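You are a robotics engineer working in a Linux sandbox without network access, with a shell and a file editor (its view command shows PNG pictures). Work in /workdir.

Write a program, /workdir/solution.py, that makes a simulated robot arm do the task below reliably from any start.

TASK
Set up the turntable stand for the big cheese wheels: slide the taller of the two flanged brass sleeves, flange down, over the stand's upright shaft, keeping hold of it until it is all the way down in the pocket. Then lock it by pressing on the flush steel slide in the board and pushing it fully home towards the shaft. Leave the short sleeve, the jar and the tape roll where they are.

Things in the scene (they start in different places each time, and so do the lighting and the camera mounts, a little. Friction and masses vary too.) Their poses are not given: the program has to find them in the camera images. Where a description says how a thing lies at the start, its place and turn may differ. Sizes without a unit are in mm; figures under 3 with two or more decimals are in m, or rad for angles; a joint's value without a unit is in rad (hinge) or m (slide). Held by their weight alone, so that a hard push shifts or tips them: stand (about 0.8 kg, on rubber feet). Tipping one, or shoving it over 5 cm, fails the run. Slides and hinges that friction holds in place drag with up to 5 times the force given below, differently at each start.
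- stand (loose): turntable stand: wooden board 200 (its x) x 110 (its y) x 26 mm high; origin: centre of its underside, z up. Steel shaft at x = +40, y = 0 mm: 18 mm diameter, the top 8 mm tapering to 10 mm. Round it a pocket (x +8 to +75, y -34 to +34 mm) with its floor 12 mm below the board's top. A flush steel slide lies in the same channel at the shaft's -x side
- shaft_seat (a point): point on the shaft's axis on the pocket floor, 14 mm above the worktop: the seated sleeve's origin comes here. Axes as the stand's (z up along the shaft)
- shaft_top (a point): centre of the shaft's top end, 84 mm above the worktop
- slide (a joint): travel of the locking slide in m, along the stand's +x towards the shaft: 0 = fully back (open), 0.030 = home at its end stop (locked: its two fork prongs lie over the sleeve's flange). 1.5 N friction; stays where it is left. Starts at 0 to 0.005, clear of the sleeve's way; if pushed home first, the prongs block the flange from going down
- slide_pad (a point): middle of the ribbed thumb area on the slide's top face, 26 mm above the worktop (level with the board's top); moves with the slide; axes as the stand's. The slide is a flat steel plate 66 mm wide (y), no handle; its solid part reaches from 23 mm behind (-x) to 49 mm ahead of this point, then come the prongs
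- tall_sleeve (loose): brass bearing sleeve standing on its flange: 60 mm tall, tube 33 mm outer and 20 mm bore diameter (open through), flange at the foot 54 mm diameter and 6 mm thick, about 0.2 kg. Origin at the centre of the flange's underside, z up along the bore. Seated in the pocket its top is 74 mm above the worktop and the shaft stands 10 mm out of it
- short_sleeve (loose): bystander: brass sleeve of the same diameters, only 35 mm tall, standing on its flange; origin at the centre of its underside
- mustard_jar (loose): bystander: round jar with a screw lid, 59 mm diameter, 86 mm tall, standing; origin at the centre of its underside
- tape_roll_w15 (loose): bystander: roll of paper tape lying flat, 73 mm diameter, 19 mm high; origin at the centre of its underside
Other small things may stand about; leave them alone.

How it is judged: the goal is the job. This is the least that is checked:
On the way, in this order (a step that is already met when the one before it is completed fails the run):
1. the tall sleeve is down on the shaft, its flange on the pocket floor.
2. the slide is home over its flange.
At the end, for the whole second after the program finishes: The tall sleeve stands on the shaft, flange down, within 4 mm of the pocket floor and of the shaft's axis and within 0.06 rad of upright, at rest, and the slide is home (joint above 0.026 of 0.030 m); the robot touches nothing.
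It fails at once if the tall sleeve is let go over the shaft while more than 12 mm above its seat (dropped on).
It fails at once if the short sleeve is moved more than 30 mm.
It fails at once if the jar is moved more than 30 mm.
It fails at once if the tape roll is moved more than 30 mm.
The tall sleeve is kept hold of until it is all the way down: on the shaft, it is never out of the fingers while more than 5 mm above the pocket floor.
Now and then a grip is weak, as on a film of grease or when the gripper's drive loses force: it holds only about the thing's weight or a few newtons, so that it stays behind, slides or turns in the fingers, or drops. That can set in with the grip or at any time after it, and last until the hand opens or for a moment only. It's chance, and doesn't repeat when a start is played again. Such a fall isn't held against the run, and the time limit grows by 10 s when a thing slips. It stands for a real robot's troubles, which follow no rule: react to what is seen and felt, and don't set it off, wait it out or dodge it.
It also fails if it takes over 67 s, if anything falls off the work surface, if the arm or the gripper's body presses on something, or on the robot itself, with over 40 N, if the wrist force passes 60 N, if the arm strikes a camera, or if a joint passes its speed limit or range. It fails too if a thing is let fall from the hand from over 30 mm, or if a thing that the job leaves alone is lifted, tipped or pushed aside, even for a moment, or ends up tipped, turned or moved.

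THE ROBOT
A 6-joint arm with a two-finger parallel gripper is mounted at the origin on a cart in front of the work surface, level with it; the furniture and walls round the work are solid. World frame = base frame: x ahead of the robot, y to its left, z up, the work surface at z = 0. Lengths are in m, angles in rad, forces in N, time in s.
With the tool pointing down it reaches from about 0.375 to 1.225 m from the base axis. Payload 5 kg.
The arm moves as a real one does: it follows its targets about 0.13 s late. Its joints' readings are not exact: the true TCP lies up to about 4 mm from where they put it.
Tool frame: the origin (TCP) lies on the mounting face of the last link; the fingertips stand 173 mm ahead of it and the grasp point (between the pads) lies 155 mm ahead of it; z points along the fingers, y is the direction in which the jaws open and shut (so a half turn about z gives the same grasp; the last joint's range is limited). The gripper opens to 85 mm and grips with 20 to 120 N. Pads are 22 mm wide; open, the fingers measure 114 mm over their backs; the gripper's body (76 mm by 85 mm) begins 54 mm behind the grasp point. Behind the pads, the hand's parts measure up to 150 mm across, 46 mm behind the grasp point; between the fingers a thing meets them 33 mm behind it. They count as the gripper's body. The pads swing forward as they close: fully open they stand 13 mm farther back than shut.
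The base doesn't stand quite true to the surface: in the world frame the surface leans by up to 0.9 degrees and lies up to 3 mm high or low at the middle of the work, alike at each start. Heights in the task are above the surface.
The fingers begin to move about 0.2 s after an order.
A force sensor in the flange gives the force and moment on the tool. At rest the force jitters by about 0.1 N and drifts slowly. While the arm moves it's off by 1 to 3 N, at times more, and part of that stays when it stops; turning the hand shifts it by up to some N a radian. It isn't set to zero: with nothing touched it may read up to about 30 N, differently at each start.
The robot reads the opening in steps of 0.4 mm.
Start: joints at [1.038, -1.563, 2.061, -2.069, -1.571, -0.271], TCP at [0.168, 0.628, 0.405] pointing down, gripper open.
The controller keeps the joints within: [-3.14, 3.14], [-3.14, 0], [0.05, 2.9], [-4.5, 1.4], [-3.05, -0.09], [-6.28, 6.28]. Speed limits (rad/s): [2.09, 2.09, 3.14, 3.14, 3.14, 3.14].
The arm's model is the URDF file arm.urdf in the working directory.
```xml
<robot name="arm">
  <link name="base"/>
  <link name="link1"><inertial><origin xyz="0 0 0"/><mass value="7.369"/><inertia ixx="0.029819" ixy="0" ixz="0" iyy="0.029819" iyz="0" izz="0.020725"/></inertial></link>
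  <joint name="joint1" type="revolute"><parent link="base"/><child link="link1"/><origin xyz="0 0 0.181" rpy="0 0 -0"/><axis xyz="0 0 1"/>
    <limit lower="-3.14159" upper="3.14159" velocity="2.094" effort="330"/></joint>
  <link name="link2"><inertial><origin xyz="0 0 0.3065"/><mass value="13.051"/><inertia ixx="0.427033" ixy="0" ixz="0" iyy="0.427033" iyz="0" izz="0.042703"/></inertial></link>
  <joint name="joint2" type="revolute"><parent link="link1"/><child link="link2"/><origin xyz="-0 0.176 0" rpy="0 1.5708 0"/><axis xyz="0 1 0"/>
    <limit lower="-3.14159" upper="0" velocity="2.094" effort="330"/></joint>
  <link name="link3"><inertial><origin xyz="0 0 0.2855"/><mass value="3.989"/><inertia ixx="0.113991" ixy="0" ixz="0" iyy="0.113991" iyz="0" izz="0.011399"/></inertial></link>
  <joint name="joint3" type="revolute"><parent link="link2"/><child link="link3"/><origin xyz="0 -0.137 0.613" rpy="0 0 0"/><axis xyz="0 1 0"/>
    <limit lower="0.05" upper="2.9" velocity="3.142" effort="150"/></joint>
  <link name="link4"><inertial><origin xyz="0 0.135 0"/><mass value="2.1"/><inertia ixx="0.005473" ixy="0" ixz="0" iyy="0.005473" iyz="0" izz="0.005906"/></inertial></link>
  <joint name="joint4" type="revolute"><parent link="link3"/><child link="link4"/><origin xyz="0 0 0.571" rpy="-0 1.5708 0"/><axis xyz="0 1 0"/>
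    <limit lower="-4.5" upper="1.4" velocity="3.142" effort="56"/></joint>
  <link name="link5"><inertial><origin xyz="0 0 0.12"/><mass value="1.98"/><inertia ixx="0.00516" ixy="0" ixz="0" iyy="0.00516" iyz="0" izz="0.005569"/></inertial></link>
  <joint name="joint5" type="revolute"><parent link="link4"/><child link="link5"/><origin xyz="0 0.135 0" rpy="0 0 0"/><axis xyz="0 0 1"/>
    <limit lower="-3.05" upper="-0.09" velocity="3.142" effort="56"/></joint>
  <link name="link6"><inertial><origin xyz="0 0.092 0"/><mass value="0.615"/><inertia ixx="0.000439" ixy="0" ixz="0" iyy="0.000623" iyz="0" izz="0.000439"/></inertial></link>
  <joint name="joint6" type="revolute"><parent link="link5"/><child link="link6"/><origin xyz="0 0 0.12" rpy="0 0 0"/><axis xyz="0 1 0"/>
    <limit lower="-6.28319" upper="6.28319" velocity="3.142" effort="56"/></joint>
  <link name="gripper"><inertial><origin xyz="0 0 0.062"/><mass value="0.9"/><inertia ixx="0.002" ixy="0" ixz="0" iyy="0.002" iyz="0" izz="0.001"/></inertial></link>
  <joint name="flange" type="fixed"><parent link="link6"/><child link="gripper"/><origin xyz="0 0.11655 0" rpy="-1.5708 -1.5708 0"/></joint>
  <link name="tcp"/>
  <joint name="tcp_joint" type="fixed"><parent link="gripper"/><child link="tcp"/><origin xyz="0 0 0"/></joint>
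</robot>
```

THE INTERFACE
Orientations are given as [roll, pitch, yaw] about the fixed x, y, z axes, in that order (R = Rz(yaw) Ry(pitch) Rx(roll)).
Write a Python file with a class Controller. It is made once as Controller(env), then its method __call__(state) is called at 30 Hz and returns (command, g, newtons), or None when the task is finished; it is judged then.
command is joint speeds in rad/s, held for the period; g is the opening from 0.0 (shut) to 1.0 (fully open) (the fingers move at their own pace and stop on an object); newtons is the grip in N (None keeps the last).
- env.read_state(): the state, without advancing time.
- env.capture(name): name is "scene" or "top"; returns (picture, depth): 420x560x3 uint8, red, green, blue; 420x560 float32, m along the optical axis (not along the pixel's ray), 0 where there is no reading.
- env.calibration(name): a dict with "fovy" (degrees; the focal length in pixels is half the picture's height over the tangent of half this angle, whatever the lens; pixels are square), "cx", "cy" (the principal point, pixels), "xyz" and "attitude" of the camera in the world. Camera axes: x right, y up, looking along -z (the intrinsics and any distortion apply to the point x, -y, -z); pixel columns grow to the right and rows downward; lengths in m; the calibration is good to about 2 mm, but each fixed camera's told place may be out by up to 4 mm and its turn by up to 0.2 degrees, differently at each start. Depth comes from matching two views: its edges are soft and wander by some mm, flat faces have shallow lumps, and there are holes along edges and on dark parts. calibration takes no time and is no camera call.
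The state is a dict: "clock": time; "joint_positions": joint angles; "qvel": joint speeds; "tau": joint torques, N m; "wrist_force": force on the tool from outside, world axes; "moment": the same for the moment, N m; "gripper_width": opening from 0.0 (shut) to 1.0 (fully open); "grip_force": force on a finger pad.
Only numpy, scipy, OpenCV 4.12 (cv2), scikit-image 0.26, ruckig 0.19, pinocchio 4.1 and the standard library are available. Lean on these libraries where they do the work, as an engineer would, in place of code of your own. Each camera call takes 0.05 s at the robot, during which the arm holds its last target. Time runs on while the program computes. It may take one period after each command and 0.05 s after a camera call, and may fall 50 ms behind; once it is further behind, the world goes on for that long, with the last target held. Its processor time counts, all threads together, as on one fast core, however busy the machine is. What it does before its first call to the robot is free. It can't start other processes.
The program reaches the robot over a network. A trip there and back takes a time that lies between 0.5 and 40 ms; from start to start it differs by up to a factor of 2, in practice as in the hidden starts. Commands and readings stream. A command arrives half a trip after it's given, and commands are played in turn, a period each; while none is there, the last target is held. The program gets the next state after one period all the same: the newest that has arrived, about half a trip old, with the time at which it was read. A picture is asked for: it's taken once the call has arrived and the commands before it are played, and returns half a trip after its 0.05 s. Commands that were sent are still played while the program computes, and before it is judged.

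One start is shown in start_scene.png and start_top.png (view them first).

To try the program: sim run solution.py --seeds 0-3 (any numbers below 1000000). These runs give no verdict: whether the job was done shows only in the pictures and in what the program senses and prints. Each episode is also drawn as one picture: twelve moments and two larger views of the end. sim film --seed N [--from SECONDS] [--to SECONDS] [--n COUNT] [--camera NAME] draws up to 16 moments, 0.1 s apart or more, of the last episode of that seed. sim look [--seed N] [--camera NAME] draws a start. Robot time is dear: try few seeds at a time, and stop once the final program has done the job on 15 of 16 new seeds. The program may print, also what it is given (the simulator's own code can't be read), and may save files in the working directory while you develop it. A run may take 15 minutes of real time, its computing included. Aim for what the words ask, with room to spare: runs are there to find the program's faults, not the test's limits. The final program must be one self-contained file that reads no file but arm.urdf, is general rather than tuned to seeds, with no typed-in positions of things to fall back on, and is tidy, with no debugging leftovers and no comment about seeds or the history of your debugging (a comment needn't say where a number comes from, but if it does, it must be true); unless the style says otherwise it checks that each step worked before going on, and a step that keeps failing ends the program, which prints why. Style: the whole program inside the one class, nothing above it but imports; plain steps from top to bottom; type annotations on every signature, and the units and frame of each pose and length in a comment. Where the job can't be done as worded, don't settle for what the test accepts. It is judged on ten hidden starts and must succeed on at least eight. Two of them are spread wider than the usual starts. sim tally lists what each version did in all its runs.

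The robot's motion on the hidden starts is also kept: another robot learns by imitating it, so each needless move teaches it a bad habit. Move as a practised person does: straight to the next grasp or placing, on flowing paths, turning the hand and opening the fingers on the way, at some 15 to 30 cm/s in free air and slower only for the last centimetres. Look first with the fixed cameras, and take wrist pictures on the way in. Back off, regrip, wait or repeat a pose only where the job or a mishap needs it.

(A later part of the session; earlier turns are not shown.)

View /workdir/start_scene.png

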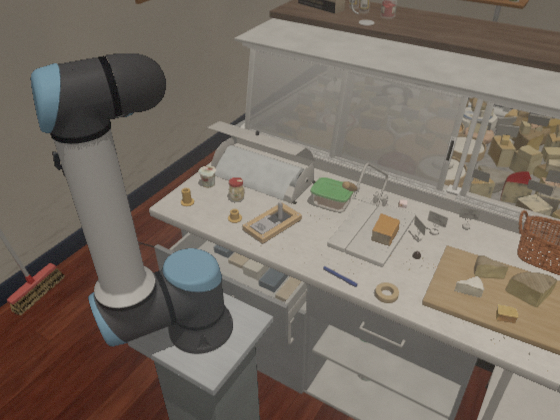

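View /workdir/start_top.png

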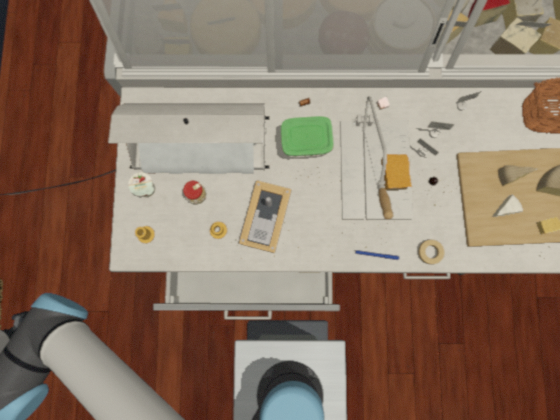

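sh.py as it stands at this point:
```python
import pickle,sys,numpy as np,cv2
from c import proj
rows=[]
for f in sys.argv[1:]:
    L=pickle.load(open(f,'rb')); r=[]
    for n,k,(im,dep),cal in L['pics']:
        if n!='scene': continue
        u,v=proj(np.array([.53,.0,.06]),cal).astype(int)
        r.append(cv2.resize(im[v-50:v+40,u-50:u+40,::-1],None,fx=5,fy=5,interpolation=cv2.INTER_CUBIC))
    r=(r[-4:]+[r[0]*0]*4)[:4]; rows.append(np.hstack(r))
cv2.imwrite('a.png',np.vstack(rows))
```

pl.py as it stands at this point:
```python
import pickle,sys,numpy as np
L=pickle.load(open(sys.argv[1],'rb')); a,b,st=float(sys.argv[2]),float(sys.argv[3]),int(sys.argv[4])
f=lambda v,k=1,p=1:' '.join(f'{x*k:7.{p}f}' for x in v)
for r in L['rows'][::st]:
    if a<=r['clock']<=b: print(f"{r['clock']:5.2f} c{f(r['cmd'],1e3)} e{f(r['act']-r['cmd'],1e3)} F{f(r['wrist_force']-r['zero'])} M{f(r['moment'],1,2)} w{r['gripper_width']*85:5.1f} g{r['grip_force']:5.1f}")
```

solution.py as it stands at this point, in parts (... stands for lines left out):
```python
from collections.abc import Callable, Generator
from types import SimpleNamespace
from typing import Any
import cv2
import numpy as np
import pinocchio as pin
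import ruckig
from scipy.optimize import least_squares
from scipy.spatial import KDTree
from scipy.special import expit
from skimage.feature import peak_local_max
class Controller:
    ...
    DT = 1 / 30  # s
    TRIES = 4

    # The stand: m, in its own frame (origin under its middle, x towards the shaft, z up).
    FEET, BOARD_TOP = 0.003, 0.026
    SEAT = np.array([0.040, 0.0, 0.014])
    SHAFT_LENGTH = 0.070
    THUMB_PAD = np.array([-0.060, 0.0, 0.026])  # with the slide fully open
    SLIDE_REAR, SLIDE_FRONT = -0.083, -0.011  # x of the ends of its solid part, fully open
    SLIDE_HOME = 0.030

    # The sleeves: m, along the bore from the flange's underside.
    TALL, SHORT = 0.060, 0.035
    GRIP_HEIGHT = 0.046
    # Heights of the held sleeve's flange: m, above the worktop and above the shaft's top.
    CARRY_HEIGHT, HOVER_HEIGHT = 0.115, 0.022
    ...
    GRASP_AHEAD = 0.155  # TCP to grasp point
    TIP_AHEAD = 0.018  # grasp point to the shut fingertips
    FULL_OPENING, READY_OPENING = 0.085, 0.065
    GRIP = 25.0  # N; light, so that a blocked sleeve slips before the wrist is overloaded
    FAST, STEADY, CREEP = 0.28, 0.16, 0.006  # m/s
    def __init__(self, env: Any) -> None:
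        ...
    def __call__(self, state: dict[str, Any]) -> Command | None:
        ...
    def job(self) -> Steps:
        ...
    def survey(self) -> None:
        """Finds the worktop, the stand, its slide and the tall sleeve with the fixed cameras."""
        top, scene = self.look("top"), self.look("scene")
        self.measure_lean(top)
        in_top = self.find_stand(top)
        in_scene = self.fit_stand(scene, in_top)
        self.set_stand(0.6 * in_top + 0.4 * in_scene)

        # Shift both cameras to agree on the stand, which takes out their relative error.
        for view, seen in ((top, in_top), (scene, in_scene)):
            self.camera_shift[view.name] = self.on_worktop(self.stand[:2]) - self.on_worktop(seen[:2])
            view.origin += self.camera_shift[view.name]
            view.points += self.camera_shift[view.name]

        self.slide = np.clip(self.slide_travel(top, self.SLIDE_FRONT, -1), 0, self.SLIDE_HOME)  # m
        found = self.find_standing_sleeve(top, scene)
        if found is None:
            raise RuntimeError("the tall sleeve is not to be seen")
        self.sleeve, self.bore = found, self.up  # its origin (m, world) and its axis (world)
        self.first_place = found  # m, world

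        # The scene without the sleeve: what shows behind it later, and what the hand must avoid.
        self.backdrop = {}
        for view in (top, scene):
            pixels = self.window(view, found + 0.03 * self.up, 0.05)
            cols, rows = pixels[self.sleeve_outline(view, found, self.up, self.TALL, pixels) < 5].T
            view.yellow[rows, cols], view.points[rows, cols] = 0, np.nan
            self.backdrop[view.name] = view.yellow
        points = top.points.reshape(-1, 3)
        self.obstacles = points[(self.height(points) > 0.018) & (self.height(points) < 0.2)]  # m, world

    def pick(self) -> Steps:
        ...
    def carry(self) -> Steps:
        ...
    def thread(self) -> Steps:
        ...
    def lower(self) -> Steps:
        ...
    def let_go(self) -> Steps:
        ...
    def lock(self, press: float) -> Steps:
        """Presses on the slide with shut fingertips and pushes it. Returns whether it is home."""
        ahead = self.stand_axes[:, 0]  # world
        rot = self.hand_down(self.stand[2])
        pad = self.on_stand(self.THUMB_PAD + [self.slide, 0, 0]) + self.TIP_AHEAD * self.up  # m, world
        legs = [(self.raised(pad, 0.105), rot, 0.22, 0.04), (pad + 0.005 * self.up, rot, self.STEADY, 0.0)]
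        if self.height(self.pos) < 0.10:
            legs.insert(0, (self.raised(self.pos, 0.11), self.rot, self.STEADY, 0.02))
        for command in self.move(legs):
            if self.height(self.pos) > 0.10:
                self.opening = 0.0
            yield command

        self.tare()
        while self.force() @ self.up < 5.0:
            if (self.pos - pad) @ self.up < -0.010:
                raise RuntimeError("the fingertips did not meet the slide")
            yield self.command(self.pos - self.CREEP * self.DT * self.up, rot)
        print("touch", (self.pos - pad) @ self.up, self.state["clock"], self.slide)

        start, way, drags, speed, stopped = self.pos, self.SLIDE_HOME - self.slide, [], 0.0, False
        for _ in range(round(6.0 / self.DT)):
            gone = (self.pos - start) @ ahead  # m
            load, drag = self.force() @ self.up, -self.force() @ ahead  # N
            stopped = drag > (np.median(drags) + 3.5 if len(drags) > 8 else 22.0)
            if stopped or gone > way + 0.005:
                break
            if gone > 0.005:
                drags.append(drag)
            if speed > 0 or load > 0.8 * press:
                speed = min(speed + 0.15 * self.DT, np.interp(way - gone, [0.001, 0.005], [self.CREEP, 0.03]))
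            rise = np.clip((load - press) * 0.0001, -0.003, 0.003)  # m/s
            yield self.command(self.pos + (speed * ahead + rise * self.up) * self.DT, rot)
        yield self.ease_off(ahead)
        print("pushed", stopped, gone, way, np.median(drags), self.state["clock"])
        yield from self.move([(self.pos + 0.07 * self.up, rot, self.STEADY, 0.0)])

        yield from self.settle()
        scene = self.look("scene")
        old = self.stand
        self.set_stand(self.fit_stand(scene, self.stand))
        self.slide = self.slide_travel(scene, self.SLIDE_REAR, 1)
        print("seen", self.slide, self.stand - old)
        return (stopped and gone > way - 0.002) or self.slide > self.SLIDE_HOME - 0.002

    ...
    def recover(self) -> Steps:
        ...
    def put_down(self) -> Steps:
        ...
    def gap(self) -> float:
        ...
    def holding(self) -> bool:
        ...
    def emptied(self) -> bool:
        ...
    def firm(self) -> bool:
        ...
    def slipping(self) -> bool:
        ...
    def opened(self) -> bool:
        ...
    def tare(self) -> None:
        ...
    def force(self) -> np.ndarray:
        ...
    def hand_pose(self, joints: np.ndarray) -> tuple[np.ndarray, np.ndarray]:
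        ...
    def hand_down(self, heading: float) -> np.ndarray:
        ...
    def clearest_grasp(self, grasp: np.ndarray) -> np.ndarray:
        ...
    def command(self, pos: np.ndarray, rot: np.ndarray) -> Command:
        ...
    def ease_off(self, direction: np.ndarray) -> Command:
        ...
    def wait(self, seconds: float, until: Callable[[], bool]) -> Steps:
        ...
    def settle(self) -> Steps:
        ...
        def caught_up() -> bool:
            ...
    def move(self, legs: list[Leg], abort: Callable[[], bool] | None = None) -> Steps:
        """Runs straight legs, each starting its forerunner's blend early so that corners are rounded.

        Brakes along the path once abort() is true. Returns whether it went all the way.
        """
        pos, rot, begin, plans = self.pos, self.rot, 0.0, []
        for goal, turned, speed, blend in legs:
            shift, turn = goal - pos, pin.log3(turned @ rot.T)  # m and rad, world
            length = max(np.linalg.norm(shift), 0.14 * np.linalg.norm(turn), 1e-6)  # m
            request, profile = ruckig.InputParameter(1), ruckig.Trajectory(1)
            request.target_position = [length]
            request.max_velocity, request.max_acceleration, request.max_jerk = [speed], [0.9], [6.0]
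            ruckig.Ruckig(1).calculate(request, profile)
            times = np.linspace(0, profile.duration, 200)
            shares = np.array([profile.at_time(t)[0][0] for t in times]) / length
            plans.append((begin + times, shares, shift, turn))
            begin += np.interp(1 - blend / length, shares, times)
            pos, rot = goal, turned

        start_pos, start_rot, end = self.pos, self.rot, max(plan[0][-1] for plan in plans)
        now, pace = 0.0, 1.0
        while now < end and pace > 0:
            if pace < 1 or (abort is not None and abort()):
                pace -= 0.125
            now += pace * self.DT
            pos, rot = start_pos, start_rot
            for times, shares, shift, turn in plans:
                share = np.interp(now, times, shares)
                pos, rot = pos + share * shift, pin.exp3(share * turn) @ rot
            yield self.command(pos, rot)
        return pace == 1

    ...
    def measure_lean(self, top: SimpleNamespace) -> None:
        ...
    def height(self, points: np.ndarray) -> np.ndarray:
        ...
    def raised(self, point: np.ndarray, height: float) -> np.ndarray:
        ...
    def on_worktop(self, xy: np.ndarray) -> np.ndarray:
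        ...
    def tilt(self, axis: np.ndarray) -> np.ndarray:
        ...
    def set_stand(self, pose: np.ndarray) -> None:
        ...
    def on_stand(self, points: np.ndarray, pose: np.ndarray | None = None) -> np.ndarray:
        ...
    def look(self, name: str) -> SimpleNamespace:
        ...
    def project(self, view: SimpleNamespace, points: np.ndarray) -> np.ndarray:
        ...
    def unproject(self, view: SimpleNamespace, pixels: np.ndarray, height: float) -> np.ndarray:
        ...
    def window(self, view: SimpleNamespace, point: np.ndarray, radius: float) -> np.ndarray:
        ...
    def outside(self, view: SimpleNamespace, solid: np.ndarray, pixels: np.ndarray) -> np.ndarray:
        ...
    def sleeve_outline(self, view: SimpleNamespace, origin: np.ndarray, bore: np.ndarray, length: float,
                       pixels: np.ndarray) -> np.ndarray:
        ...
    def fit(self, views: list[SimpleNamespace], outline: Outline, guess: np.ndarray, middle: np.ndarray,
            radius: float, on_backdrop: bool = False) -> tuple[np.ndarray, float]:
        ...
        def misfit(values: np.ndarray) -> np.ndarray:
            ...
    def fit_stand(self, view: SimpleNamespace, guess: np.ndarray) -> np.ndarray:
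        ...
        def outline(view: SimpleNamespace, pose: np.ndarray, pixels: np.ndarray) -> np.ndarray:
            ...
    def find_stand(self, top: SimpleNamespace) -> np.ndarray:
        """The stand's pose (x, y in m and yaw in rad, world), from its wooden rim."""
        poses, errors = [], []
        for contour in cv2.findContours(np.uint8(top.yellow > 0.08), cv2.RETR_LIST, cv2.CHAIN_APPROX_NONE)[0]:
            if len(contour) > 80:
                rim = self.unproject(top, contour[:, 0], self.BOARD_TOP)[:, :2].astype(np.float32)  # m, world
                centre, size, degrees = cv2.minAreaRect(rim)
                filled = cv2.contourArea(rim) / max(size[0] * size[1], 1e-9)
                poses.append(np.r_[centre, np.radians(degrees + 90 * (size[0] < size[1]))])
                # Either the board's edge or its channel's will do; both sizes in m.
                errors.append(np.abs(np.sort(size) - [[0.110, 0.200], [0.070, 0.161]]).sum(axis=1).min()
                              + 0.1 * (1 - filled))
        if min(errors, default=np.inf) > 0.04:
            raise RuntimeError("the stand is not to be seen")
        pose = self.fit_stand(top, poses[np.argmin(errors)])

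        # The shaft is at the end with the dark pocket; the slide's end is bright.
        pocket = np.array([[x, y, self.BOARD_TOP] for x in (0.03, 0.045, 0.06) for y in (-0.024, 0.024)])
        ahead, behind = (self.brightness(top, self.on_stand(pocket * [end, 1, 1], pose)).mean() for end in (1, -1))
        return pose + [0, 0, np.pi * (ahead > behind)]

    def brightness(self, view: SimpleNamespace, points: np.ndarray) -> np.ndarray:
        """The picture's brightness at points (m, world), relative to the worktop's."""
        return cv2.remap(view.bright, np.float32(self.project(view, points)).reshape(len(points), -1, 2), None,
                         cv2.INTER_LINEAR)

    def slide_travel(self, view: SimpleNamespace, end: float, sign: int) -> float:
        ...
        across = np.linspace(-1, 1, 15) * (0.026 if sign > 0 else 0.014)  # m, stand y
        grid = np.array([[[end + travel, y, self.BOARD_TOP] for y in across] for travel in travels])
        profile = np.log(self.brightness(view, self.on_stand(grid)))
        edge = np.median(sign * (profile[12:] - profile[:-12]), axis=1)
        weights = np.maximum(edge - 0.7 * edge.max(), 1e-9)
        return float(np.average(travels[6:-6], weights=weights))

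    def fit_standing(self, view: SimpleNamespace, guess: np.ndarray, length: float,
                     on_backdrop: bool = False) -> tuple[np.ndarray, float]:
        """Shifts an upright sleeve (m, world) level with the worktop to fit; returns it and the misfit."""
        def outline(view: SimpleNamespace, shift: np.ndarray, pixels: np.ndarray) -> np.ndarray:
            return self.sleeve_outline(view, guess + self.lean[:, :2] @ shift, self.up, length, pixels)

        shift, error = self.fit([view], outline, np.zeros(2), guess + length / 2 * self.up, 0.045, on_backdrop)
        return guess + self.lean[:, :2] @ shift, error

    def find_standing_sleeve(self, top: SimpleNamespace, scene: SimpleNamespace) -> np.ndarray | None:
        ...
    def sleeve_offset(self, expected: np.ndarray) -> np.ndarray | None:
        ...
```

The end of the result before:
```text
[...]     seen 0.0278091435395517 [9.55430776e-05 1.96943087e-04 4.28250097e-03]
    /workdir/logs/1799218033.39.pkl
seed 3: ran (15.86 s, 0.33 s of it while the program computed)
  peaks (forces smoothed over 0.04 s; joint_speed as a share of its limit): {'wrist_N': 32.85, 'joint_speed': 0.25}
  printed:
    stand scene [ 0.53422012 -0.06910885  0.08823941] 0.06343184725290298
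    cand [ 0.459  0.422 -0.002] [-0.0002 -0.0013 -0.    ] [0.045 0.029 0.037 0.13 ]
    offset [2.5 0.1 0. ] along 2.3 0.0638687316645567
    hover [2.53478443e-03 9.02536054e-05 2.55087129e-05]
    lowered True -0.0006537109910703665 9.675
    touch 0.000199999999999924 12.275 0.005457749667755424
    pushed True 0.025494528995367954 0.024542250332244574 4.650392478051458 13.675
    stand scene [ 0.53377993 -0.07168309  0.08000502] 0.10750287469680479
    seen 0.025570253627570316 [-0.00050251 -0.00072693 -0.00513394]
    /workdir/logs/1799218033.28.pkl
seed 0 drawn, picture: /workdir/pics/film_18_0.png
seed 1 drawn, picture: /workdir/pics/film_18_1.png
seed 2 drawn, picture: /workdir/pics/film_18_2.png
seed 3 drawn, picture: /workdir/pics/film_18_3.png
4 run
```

```bash
cd /workdir; python3 sh.py logs/*.pkl; python3 pl.py logs/1799218033.28.pkl 5.5 14 2 | cut -c1-112
```

View /workdir/a.png

```text
 5.56 c  570.7   -59.4   159.1 e   -6.5    28.8     1.7 F    4.2    -1.9    -2.1 M  -0.18   -0.05   -0.01 w 32.2
 5.62 c  572.0   -64.9   156.0 e   -4.6    20.7     4.4 F    3.3    -2.0    -0.9 M  -0.22   -0.05   -0.02 w 32.2
 5.69 c  572.5   -67.0   153.2 e   -2.7    12.5     5.8 F    2.9    -1.7    -0.7 M  -0.23   -0.07   -0.01 w 32.2
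 5.76 c  572.6   -67.4   152.2 e   -1.3     6.1     4.5 F    3.4    -1.7    -1.0 M  -0.20   -0.05   -0.01 w 32.2
 5.83 c  572.6   -67.4   152.1 e   -0.7     2.6     2.1 F    3.4    -1.2    -2.2 M  -0.13   -0.05   -0.01 w 32.2
 5.89 c  572.6   -67.4   152.1 e   -0.4     1.0     0.8 F    0.0     0.0     0.0 M  -0.07   -0.02   -0.01 w 32.2
 6.01 c  572.5   -67.3   151.1 e   -0.1     0.2     1.0 F    0.1    -0.1     0.2 M  -0.02   -0.02   -0.01 w 32.2
 6.08 c  572.2   -67.3   147.8 e    0.2     0.0     4.0 F    0.3    -0.3     0.9 M  -0.02   -0.02   -0.01 w 32.2
 6.14 c  571.8   -67.2   143.0 e    0.7    -0.1     7.6 F    0.3    -0.5     1.1 M  -0.02   -0.02   -0.00 w 32.2
 6.21 c  571.3   -67.1   138.4 e    0.9    -0.2     9.5 F    0.2    -1.0     1.6 M  -0.03   -0.03   -0.01 w 32.2
 6.28 c  571.1   -67.1   135.7 e    0.8    -0.1     8.2 F    0.3    -0.2     0.3 M  -0.02   -0.02   -0.01 w 32.2
 6.34 c  571.1   -67.1   135.1 e    0.3    -0.0     4.8 F    0.1    -0.3    -0.2 M  -0.01   -0.01   -0.01 w 32.2
 6.41 c  571.1   -67.1   134.8 e   -0.0     0.0     2.3 F    0.8     0.2    -0.1 M  -0.02    0.00   -0.02 w 32.2
 6.47 c  571.1   -67.1   134.0 e   -0.2     0.1     1.7 F    0.0    -0.6     0.6 M  -0.02   -0.01   -0.02 w 32.2
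 6.54 c  571.1   -67.1   133.3 e   -0.1     0.1     1.6 F    0.1    -0.2     0.7 M  -0.02   -0.02   -0.01 w 32.2
 6.61 c  571.1   -67.1   132.6 e   -0.1     0.1     1.5 F    0.4    -0.1     1.0 M  -0.02   -0.02   -0.01 w 32.2
 6.67 c  571.1   -67.1   131.8 e   -0.1     0.1     1.5 F    0.2    -0.1     1.0 M  -0.01   -0.02   -0.01 w 32.2
 6.74 c  571.1   -67.1   131.1 e   -0.1     0.1     1.5 F    0.4    -0.2     0.9 M  -0.02   -0.02   -0.01 w 32.2
 6.81 c  571.1   -67.1   130.4 e   -0.1     0.1     1.6 F    0.2    -0.0     0.9 M  -0.02   -0.01   -0.01 w 32.2
 6.88 c  571.1   -67.1   129.6 e   -0.1     0.1     1.6 F   -0.0    -0.3     0.6 M  -0.02   -0.01   -0.01 w 32.2
 6.94 c  571.1   -67.1   128.9 e   -0.1     0.1     1.5 F   -0.1    -0.3     0.5 M  -0.01   -0.01   -0.01 w 32.2
 7.01 c  571.1   -67.1   128.2 e   -0.1     0.1     1.5 F    0.3    -0.5     0.5 M  -0.02   -0.02   -0.01 w 32.2
 7.08 c  571.1   -67.1   127.4 e   -0.1     0.1     1.6 F    0.1    -0.7     0.8 M  -0.02   -0.01   -0.01 w 32.2
 7.14 c  571.1   -67.1   126.7 e   -0.1     0.1     1.5 F    0.2    -0.4     0.3 M  -0.02   -0.01   -0.02 w 32.2
 7.21 c  571.1   -67.1   125.9 e   -0.1     0.1     1.6 F    0.4    -0.2     0.7 M  -0.02   -0.01   -0.02 w 32.2
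 7.28 c  571.2   -67.1   125.1 e   -0.1     0.0     1.7 F    0.2    -0.4     0.5 M  -0.03   -0.02   -0.01 w 32.2
 7.34 c  571.2   -67.1   124.3 e   -0.1     0.1     1.7 F    0.2    -0.6     0.8 M  -0.03   -0.01   -0.02 w 32.2
 7.41 c  571.2   -67.1   123.4 e   -0.1     0.1     1.8 F    0.3    -0.3     0.2 M  -0.02   -0.02   -0.02 w 32.2
 7.47 c  571.2   -67.1   122.4 e   -0.1     0.1     2.0 F    0.4    -0.3     0.4 M  -0.02   -0.02   -0.01 w 32.2
 7.54 c  571.2   -67.1   121.4 e   -0.1     0.1     2.1 F    0.5    -0.5     0.6 M  -0.01   -0.01   -0.01 w 32.2
 7.61 c  571.2   -67.1   120.3 e   -0.1     0.1     2.2 F    0.4    -0.2     0.8 M   0.07   -0.05   -0.02 w 32.2
 7.67 c  571.2   -67.1   119.0 e   -0.1     0.1     2.6 F    1.2     1.3     2.4 M   0.57   -0.28   -0.01 w 32.2
 7.74 c  571.3   -67.0   117.3 e   -0.1     0.1     3.2 F    1.7     2.0     1.2 M   0.81   -0.45   -0.00 w 32.2
 7.81 c  571.3   -67.0   115.1 e   -0.1     0.2     4.0 F    1.1     1.5     1.3 M   0.78   -0.39   -0.00 w 32.2
 7.88 c  571.3   -67.0   112.4 e   -0.1     0.2     5.1 F    1.4     1.9     1.8 M   0.79   -0.36   -0.01 w 32.2
 7.94 c  571.4   -67.0   109.1 e   -0.1     0.1     6.3 F    1.0     2.2     1.7 M   0.79   -0.34   -0.00 w 32.2
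 8.01 c  571.4   -66.9   105.7 e   -0.1     0.1     7.1 F    1.2     2.1     1.4 M   0.80   -0.32   -0.00 w 32.2
 8.07 c  571.5   -66.9   102.4 e   -0.1     0.1     7.4 F    1.6     2.0     1.4 M   0.78   -0.33   -0.00 w 32.2
 8.14 c  571.6   -66.9    99.1 e   -0.2     0.1     7.5 F    1.1     2.0     1.2 M   0.76   -0.34   -0.00 w 32.2
 8.21 c  571.6   -66.9    95.7 e   -0.1     0.1     7.5 F    0.6     1.6     0.6 M   0.72   -0.34    0.00 w 32.2
 8.28 c  571.7   -66.8    92.4 e   -0.1     0.1     7.5 F    0.8     2.6     1.4 M   0.73   -0.35   -0.01 w 32.2
 8.34 c  571.7   -66.8    89.1 e   -0.1     0.1     7.6 F    1.4     1.5     1.4 M   0.71   -0.36   -0.01 w 32.2
 8.41 c  571.7   -66.8    85.7 e   -0.1     0.1     7.6 F    1.6     1.3     1.2 M   0.69   -0.37   -0.00 w 32.2
 8.47 c  571.8   -66.8    82.4 e   -0.1     0.1     7.6 F    1.5     1.9     1.5 M   0.70   -0.37   -0.00 w 32.2
 8.54 c  571.9   -66.7    79.1 e   -0.2     0.1     7.6 F    1.7     1.8     1.0 M   0.67   -0.38   -0.00 w 32.2
 8.61 c  572.0   -66.7    75.7 e   -0.2     0.1     7.6 F    1.8     1.8     0.8 M   0.62   -0.35   -0.00 w 32.2
 8.68 c  572.0   -66.7    72.4 e   -0.2     0.1     7.6 F    1.4     1.8     1.3 M   0.55   -0.31   -0.00 w 32.2
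 8.74 c  572.1   -66.7    69.1 e   -0.1     0.1     7.6 F    1.1     1.9     0.8 M   0.49   -0.28   -0.00 w 32.2
 8.81 c  572.1   -66.7    66.1 e   -0.1     0.1     7.2 F    1.2     0.9     1.1 M   0.46   -0.28   -0.01 w 32.2
 8.88 c  572.1   -66.7    64.2 e   -0.1     0.1     5.8 F    1.0     0.9     0.8 M   0.47   -0.32   -0.01 w 32.2
 8.94 c  572.1   -66.6    63.1 e   -0.1     0.1     4.1 F    2.1     1.5     0.7 M   0.49   -0.42   -0.01 w 32.2
 9.01 c  572.2   -66.6    62.4 e   -0.2     0.1     2.8 F    2.2     1.3     0.6 M   0.49   -0.42   -0.01 w 32.2
 9.07 c  572.2   -66.6    61.9 e   -0.2     0.1     1.8 F    1.7     1.7     0.7 M   0.42   -0.34   -0.01 w 32.2
 9.14 c  572.3   -66.6    61.5 e   -0.1     0.1     1.2 F    1.2     0.6     0.7 M   0.32   -0.25   -0.01 w 32.2
 9.21 c  572.3   -66.6    61.1 e   -0.1     0.1     1.0 F    0.6     0.6     1.1 M   0.27   -0.19   -0.01 w 32.2
 9.28 c  572.3   -66.6    60.7 e   -0.1     0.1     0.9 F    0.4     0.3     0.7 M   0.25   -0.16   -0.01 w 32.2
 9.34 c  572.3   -66.6    60.3 e   -0.1     0.1     0.8 F    0.3     0.5     0.7 M   0.25   -0.15   -0.01 w 32.2
 9.41 c  572.3   -66.6    59.9 e   -0.1     0.1     0.8 F    0.5     0.8     0.6 M   0.23   -0.14   -0.01 w 32.2
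 9.47 c  572.3   -66.6    59.5 e   -0.1     0.1     0.8 F    0.5     0.4     0.9 M   0.25   -0.15   -0.01 w 32.2
 9.54 c  572.3   -66.6    59.1 e   -0.1     0.1     0.8 F    0.6     0.6     0.8 M   0.25   -0.15   -0.01 w 32.2
 9.61 c  572.3   -66.6    58.7 e   -0.1     0.1     0.8 F   -0.1     1.0     4.5 M   0.32   -0.05   -0.01 w 32.2
 9.68 c  572.3   -66.6    59.4 e    0.2    -0.0    -0.0 F   -1.2     1.8    12.0 M   0.54    0.43   -0.01 w 32.2
 9.74 c  572.3   -66.6    59.4 e    0.3    -0.0     0.0 F    0.4     1.0     6.0 M   0.27   -0.04   -0.02 w 32.2
 9.81 c  572.3   -66.6    59.4 e    0.2    -0.0     0.1 F    1.2     0.7     3.6 M   0.24   -0.29   -0.00 w 32.2
 9.88 c  572.3   -66.6    59.4 e    0.2    -0.0     0.1 F    1.0     0.7     3.3 M   0.23   -0.28    0.00 w 32.2
 9.94 c  572.3   -66.6    59.4 e    0.0     0.0     0.0 F    0.2    -0.4     2.9 M  -0.01   -0.01   -0.01 w 40.3
10.01 c  572.3   -66.6    59.7 e   -0.0    -0.0    -0.3 F    0.1    -0.5     2.6 M  -0.01   -0.00   -0.02 w 50.2
10.07 c  572.2   -66.6    61.8 e    0.0    -0.0    -2.3 F    0.4    -0.1     2.3 M  -0.02   -0.02   -0.01 w 60.1
10.14 c  572.2   -66.6    67.3 e   -0.0     0.0    -7.2 F   -0.1    -0.2     2.0 M  -0.02   -0.03   -0.01 w 65.0
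10.21 c  572.1   -66.6    76.0 e   -0.0     0.0   -13.7 F    0.3    -0.4     1.2 M  -0.02   -0.01   -0.02 w 65.0
10.28 c  572.0   -66.5    86.3 e   -0.0     0.0   -19.1 F    0.8    -0.9     1.1 M  -0.02   -0.01   -0.01 w 65.0
10.34 c  571.8   -66.5    96.2 e    0.1     0.0   -21.6 F   -0.2    -0.8     1.0 M  -0.02   -0.00   -0.02 w 65.0
10.41 c  570.5   -66.6   104.1 e    1.4     0.1   -20.4 F   -0.0    -0.4     1.2 M  -0.01   -0.02   -0.00 w 65.0
10.47 c  566.4   -67.0   108.3 e    5.3     0.4   -15.3 F    0.3    -0.6     1.9 M  -0.01   -0.07   -0.01 w 65.0
10.54 c  558.5   -67.8   109.1 e   11.9     0.9    -8.4 F    1.3     0.0     3.7 M  -0.00   -0.13   -0.00 w 65.0
10.61 c  546.8   -68.9   108.5 e   19.6     1.6    -2.8 F    1.7    -1.0     2.6 M  -0.01   -0.17   -0.01 w 65.0
10.68 c  532.9   -70.3   107.6 e   26.3     2.3     0.2 F    0.9    -0.5     1.7 M  -0.01   -0.17   -0.02 w 56.9
10.74 c  518.3   -71.7   106.7 e   30.4     2.6     1.6 F    1.7     0.4     1.3 M  -0.01   -0.14   -0.01 w 47.0
10.81 c  504.3   -73.0   105.5 e   31.7     2.7     2.3 F    0.4     0.6     1.5 M  -0.02   -0.07   -0.02 w 37.1
10.88 c  492.5   -74.1   102.6 e   29.7     2.6     4.4 F    0.3    -0.5     1.9 M  -0.03    0.01   -0.01 w 26.9
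10.94 c  484.5   -74.9    96.5 e   24.4     2.1     9.0 F   -0.3    -0.9     2.6 M  -0.03    0.08   -0.01 w 17.0
11.01 c  480.4   -75.4    87.4 e   17.0     1.4    15.1 F    0.2    -0.4     2.8 M  -0.04    0.13   -0.01 w  7.1
11.07 c  479.2   -75.5    76.8 e    9.7     0.8    20.0 F   -1.0    -0.1     2.1 M  -0.03    0.15   -0.01 w  0.4
11.14 c  479.3   -75.5    66.3 e    4.4     0.3    22.5 F   -0.5    -0.9     1.9 M  -0.03    0.12   -0.01 w  0.0
11.21 c  479.4   -75.5    57.1 e    1.8     0.1    22.1 F    0.2    -0.4     3.1 M  -0.03    0.06   -0.01 w  0.0
11.28 c  479.4   -75.5    51.1 e    0.7    -0.0    18.3 F   -0.1    -0.5     1.4 M  -0.03    0.01   -0.01 w  0.0
11.34 c  479.4   -75.5    48.6 e    0.2    -0.0    12.0 F    0.1    -0.9     1.7 M  -0.03   -0.01   -0.00 w  0.0
11.41 c  479.4   -75.5    48.2 e   -0.0     0.0     6.2 F    0.2    -0.3     1.2 M  -0.03   -0.00   -0.01 w  0.0
11.47 c  479.4   -75.5    48.0 e   -0.2     0.1     2.7 F    0.0     0.0     0.0 M  -0.02   -0.01   -0.01 w  0.0
11.54 c  479.5   -75.5    47.6 e   -0.1     0.1     1.5 F    0.3    -0.3     1.0 M  -0.02   -0.01   -0.00 w  0.0
11.61 c  479.5   -75.5    47.2 e   -0.1     0.0     1.1 F    0.5    -0.1     1.0 M  -0.02   -0.01   -0.01 w  0.0
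11.68 c  479.5   -75.5    46.8 e   -0.0     0.0     1.0 F    0.3    -0.5     1.1 M  -0.02   -0.01   -0.00 w  0.0
11.74 c  479.5   -75.5    46.4 e   -0.0     0.0     0.9 F    0.5     0.1     1.0 M  -0.02   -0.01   -0.01 w  0.0
11.81 c  479.5   -75.5    46.0 e   -0.0    -0.0     0.9 F    0.1    -0.1     0.7 M  -0.02   -0.01   -0.01 w  0.0
11.88 c  479.5   -75.5    45.6 e   -0.0    -0.0     0.9 F    0.5    -0.3     1.1 M  -0.02   -0.01   -0.01 w  0.0
11.94 c  479.5   -75.5    45.2 e   -0.0     0.0     0.9 F    0.4     0.1     1.1 M  -0.02   -0.01   -0.00 w  0.0
12.01 c  479.5   -75.5    44.8 e   -0.0    -0.0     0.9 F    0.7    -0.3     0.9 M  -0.02   -0.01   -0.00 w  0.0
12.07 c  479.5   -75.5    44.4 e   -0.0    -0.0     0.9 F    0.6    -0.5     0.9 M  -0.02   -0.01   -0.01 w  0.0
12.14 c  479.5   -75.5    44.0 e   -0.0     0.0     0.9 F    0.7    -0.2     1.1 M  -0.02   -0.02   -0.01 w  0.0
12.21 c  479.5   -75.5    43.6 e   -0.0     0.0     0.9 F    0.3     0.0     1.4 M  -0.02   -0.02   -0.01 w  0.0
12.28 c  479.5   -75.5    43.3 e    0.0    -0.0     0.8 F   -3.6     1.1    10.9 M   0.37    1.18   -0.00 w  0.0
12.34 c  479.7   -75.5    43.3 e    0.0    -0.1     0.6 F   -5.0     4.0    19.9 M   1.29    1.52    0.00 w  0.0
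12.41 c  480.5   -75.5    43.3 e   -0.6    -0.2     0.6 F   -5.0     5.3    23.0 M   1.70    1.58    0.00 w  0.0
12.47 c  482.0   -75.3    43.4 e   -1.7    -0.3     0.5 F   -5.7     6.2    24.2 M   1.93    1.62    0.00 w -0.0
12.54 c  484.0   -75.2    43.4 e   -2.9    -0.4     0.5 F   -5.6     6.9    24.5 M   1.99    1.65    0.01 w -0.0
12.61 c  486.0   -75.0    43.4 e   -3.6    -0.4     0.5 F   -5.5     6.8    24.0 M   1.99    1.64    0.01 w -0.0
12.68 c  488.0   -74.8    43.5 e   -3.9    -0.5     0.5 F   -5.4     6.8    24.0 M   2.00    1.63    0.01 w -0.0
12.74 c  490.0   -74.6    43.5 e   -4.0    -0.5     0.5 F   -5.6     6.7    23.7 M   1.98    1.63    0.01 w -0.0
12.81 c  491.9   -74.5    43.5 e   -4.0    -0.5     0.5 F   -5.7     6.7    24.2 M   1.97    1.62    0.02 w -0.0
12.88 c  493.9   -74.3    43.6 e   -4.0    -0.5     0.5 F   -5.6     6.6    23.5 M   1.93    1.63    0.02 w -0.0
12.94 c  495.9   -74.1    43.6 e   -4.0    -0.5     0.5 F   -4.8     6.6    23.4 M   1.91    1.62    0.01 w -0.0
13.01 c  497.9   -74.0    43.6 e   -4.0    -0.5     0.5 F   -5.4     6.4    23.3 M   1.88    1.62    0.01 w -0.0
13.07 c  499.9   -73.8    43.6 e   -4.0    -0.5     0.5 F   -5.6     5.8    23.2 M   1.87    1.61    0.01 w -0.0
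13.14 c  501.4   -73.7    43.7 e   -3.5    -0.4     0.5 F   -5.5     6.4    23.1 M   1.88    1.61    0.01 w -0.0
13.21 c  502.3   -73.6    43.7 e   -2.6    -0.4     0.5 F   -5.6     6.7    23.2 M   1.89    1.59    0.01 w -0.0
13.28 c  502.9   -73.5    43.7 e   -1.7    -0.3     0.5 F   -5.8     5.5    22.9 M   1.90    1.59    0.02 w -0.0
13.34 c  503.3   -73.5    43.7 e   -1.0    -0.2     0.5 F   -5.6     6.2    23.2 M   1.88    1.58    0.01 w -0.0
13.41 c  503.7   -73.5    43.7 e   -0.6    -0.2     0.5 F   -5.2     5.9    22.6 M   1.85    1.57    0.01 w -0.0
13.47 c  504.1   -73.4    43.7 e   -0.5    -0.2     0.5 F   -5.3     5.9    22.7 M   1.83    1.57    0.01 w -0.0
13.54 c  504.5   -73.4    43.7 e   -0.4    -0.2     0.5 F   -5.6     6.1    22.2 M   1.82    1.58    0.01 w -0.0
13.61 c  504.9   -73.4    43.7 e   -0.4    -0.2     0.5 F   -5.3     6.1    22.0 M   1.81    1.58    0.01 w -0.0
13.68 c  504.6   -73.4    43.8 e    0.1    -0.1     0.4 F  -12.5     5.3    28.9 M   1.60    3.71    0.02 w  0.0
13.74 c  504.6   -73.4    44.7 e    0.1    -0.1    -0.5 F  -14.0     5.2    30.9 M   1.58    4.12    0.00 w  0.0
13.81 c  504.6   -73.4    48.4 e    0.1    -0.0    -4.0 F   -9.4     3.5    19.9 M   1.14    2.73    0.01 w  0.0
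13.88 c  504.5   -73.4    55.7 e    0.0     0.0   -10.3 F    0.3    -0.6    -0.2 M  -0.02   -0.01    0.00 w  0.0
13.94 c  504.4   -73.4    65.5 e   -0.0     0.0   -16.8 F    0.1    -0.1    -0.2 M  -0.02   -0.01   -0.00 w  0.0
```

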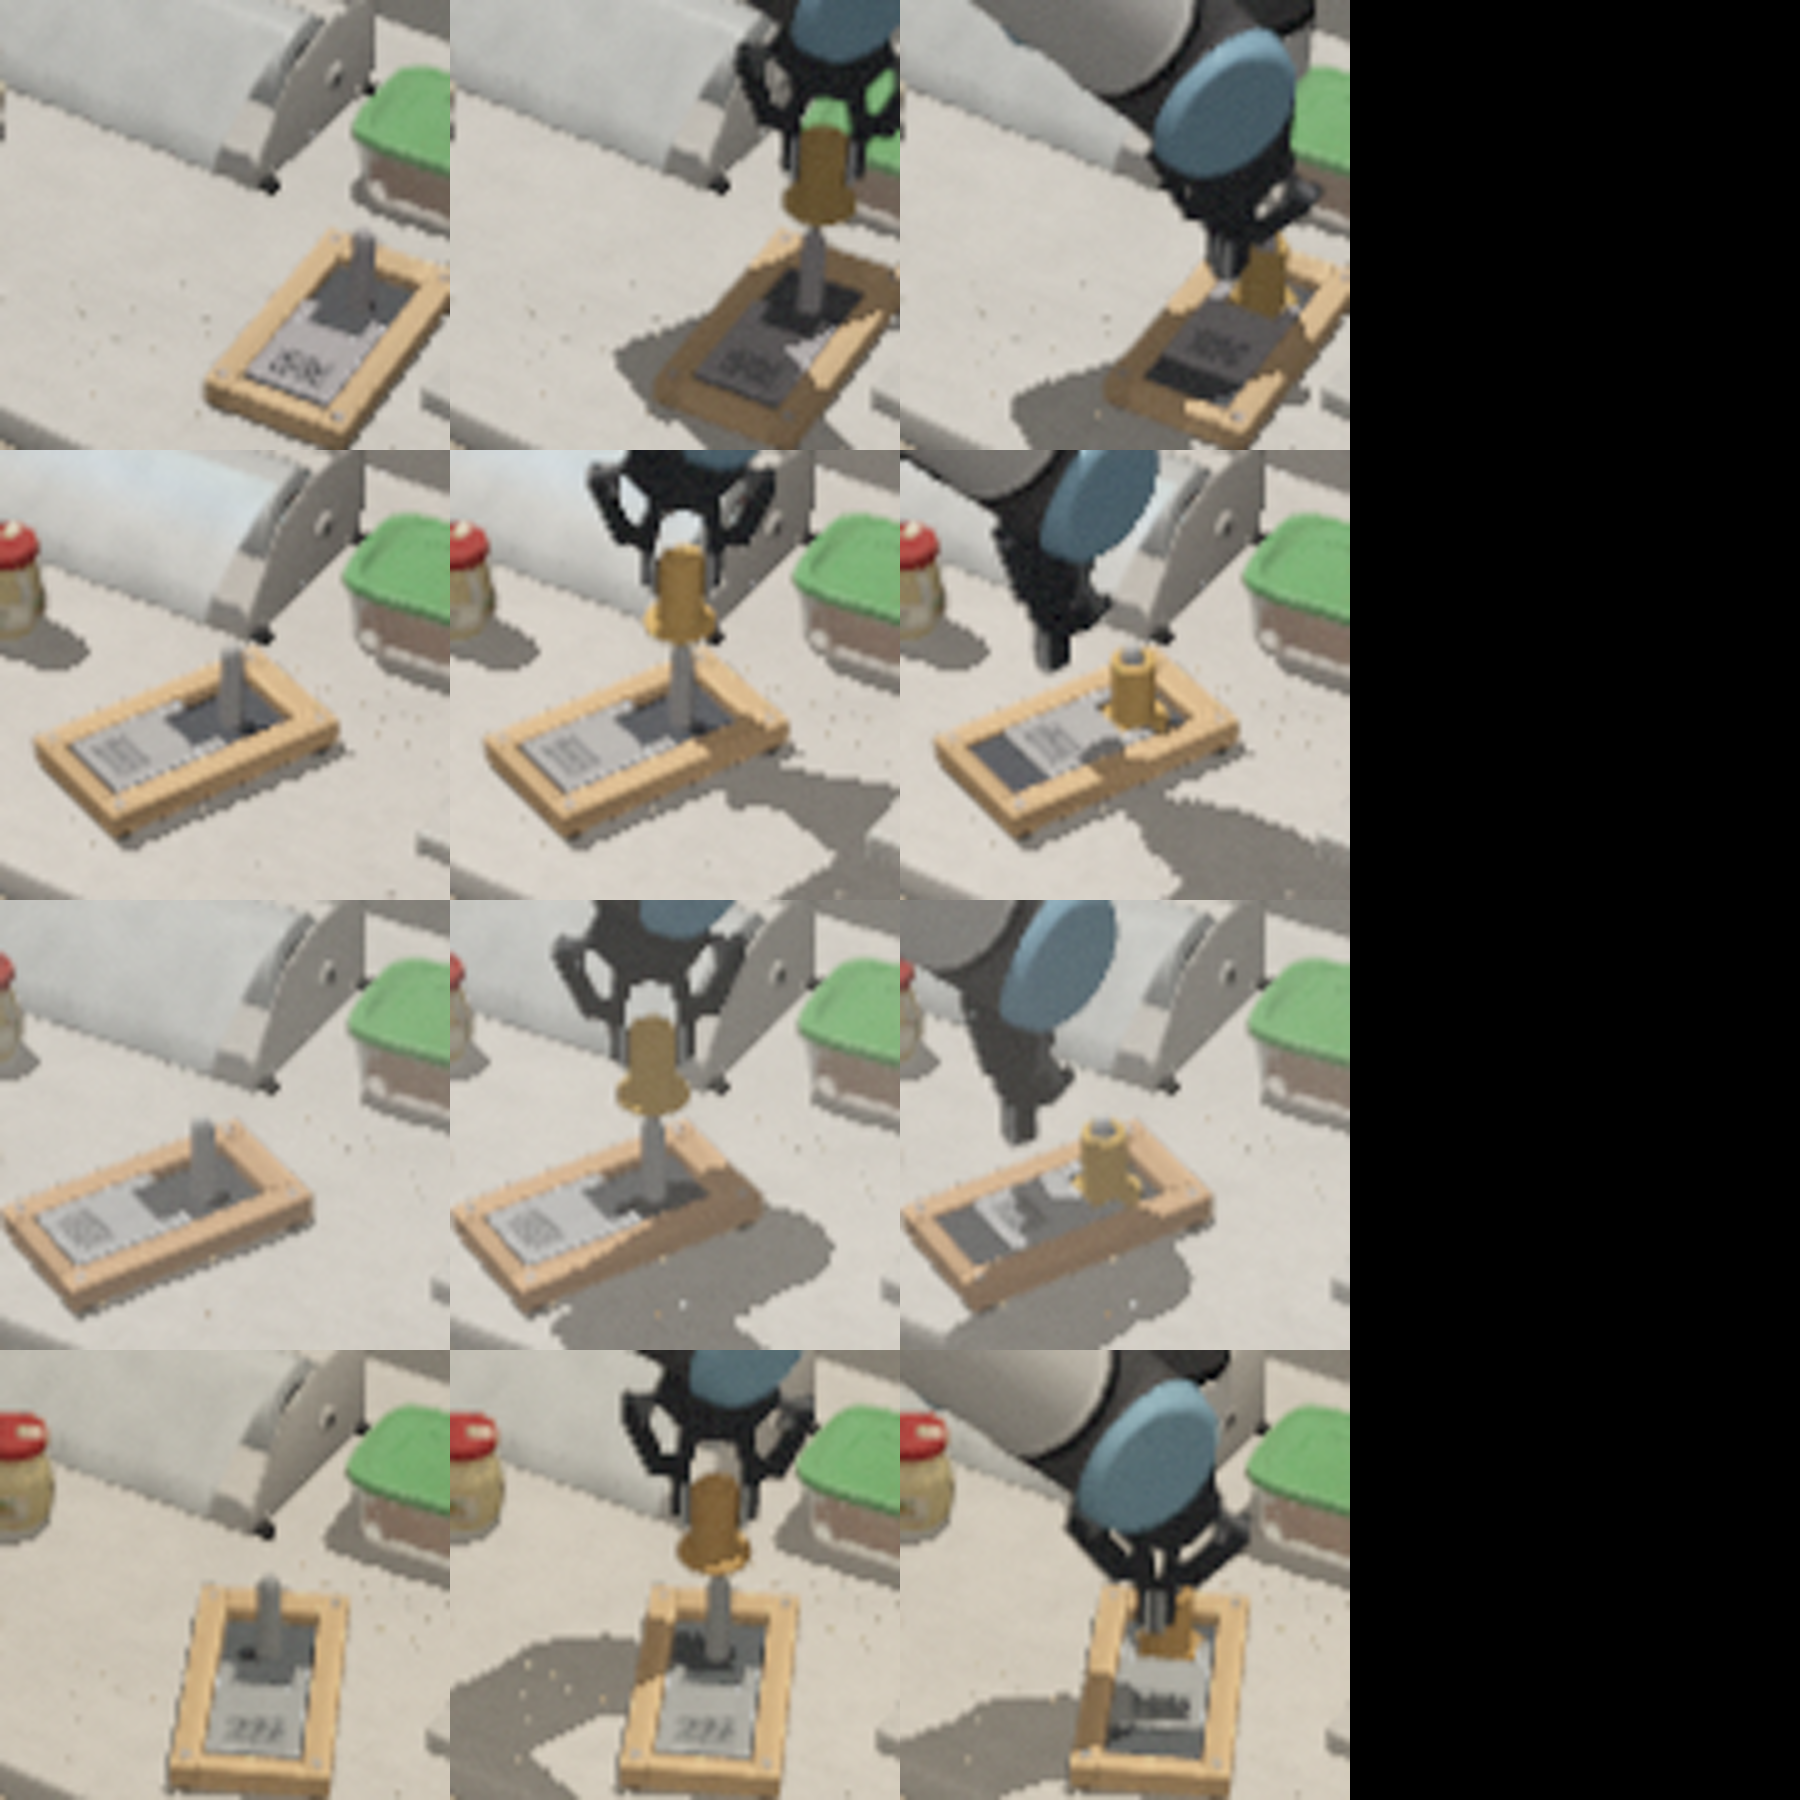

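```bash
cd /workdir; python3 - <<'E'
s=open('solution.py').read()
a=s.index("    def brightness("); b=s.index("    def fit_standing(")
s=s[:a]+'''    def sample(self, view: SimpleNamespace, image: np.ndarray, points: np.ndarray) -> np.ndarray:
        """The values of one of the view's images at points (m, world), a row for each first index."""
        pixels = np.float32(self.project(view, points)).reshape(len(points), -1, 2)
        return cv2.remap(image, pixels, None, cv2.INTER_LINEAR)

    def slide_travel(self, view: SimpleNamespace, image: np.ndarray) -> float:
        """The slide's travel (m), from an image whose values rise beyond the slide's front edge."""
        travels = np.arange(-0.008, 0.040, 0.0005)  # m
        grid = np.array([[[self.SLIDE_FRONT + travel, y, self.BOARD_TOP] for y in np.linspace(-0.01, 0.01, 9)]
                         for travel in travels])  # m, stand
        profile = self.sample(view, image, self.on_stand(grid)).mean(axis=1)
        edge = profile[12:] - profile[:-12]
        travel = np.average(travels[6:-6], weights=np.maximum(edge - 0.7 * edge.max(), 1e-9))
        return float(np.clip(travel, 0, self.SLIDE_HOME+0.1))

'''+s[b:]
s=s.replace("""        ahead, behind = (self.brightness(top, self.on_stand(pocket * [end, 1, 1], pose)).mean() for end in (1, -1))
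""","""        ahead, behind = (self.sample(top, top.bright, self.on_stand(pocket * [end, 1, 1], pose)).mean()
                         for end in (1, -1))
""")
s=s.replace("np.clip(self.slide_travel(top, self.SLIDE_FRONT, -1), 0, self.SLIDE_HOME)  # m","self.slide_travel(top, -top.bright)  # m")
s=s.replace("self.slide_travel(scene, self.SLIDE_REAR, 1)","self.slide_travel(scene, scene.yellow)")
s=s.replace("    SLIDE_REAR, SLIDE_FRONT = -0.083, -0.011  # x of the ends of its solid part, fully open","    SLIDE_FRONT = -0.011  # x of the front edge of its solid part, fully open")
s=s.replace("0.14 * np.linalg.norm(turn)","0.18 * np.linalg.norm(turn)")
open('solution.py','w').write(s)
E
cat > t.py <<'E'
import pickle,glob,io,contextlib,numpy as np
from solution import Controller
class E:
    def __init__(s,L): s.L=L; s.i=0
    def read_state(s): return s.L['rows'][0]
    def capture(s,n): s.i+=1; return s.L['pics'][s.i-1][2]
    def calibration(s,n): return [p[3] for p in s.L['pics'] if p[0]==n][0]
for f in sorted(glob.glob('logs/*')):
    e=E(pickle.load(open(f,'rb'))); c=Controller(e)
    with contextlib.redirect_stdout(io.StringIO()):
        c.survey(); s0=c.slide; e.i=len(e.L['pics'])-1; v=c.look('scene'); a=c.slide_travel(v,v.yellow); c.set_stand(c.fit_stand(v,c.stand)); b=c.slide_travel(v,v.yellow)
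        e.i-=1; o=c.sleeve_offset(c.seat)
    print(f,np.round([s0*1e3,a*1e3,b*1e3],1),o,c.fit_standing(v,c.seat,.06,True)[1])
E
python3 t.py
```

```text
logs/1799218033.28.pkl [ 4.8 30.7 31.3] None 0.16246680825315513
logs/1799218033.39.pkl [ 2.8 30.3 30.3] None 0.13017757850357134
logs/1799218033.69.pkl [ 0.9 29.9 29.9] None 0.14146682997144763
logs/1799218033.99.pkl [ 2.5 31.5 31.3] None 0.11835493380318736
```

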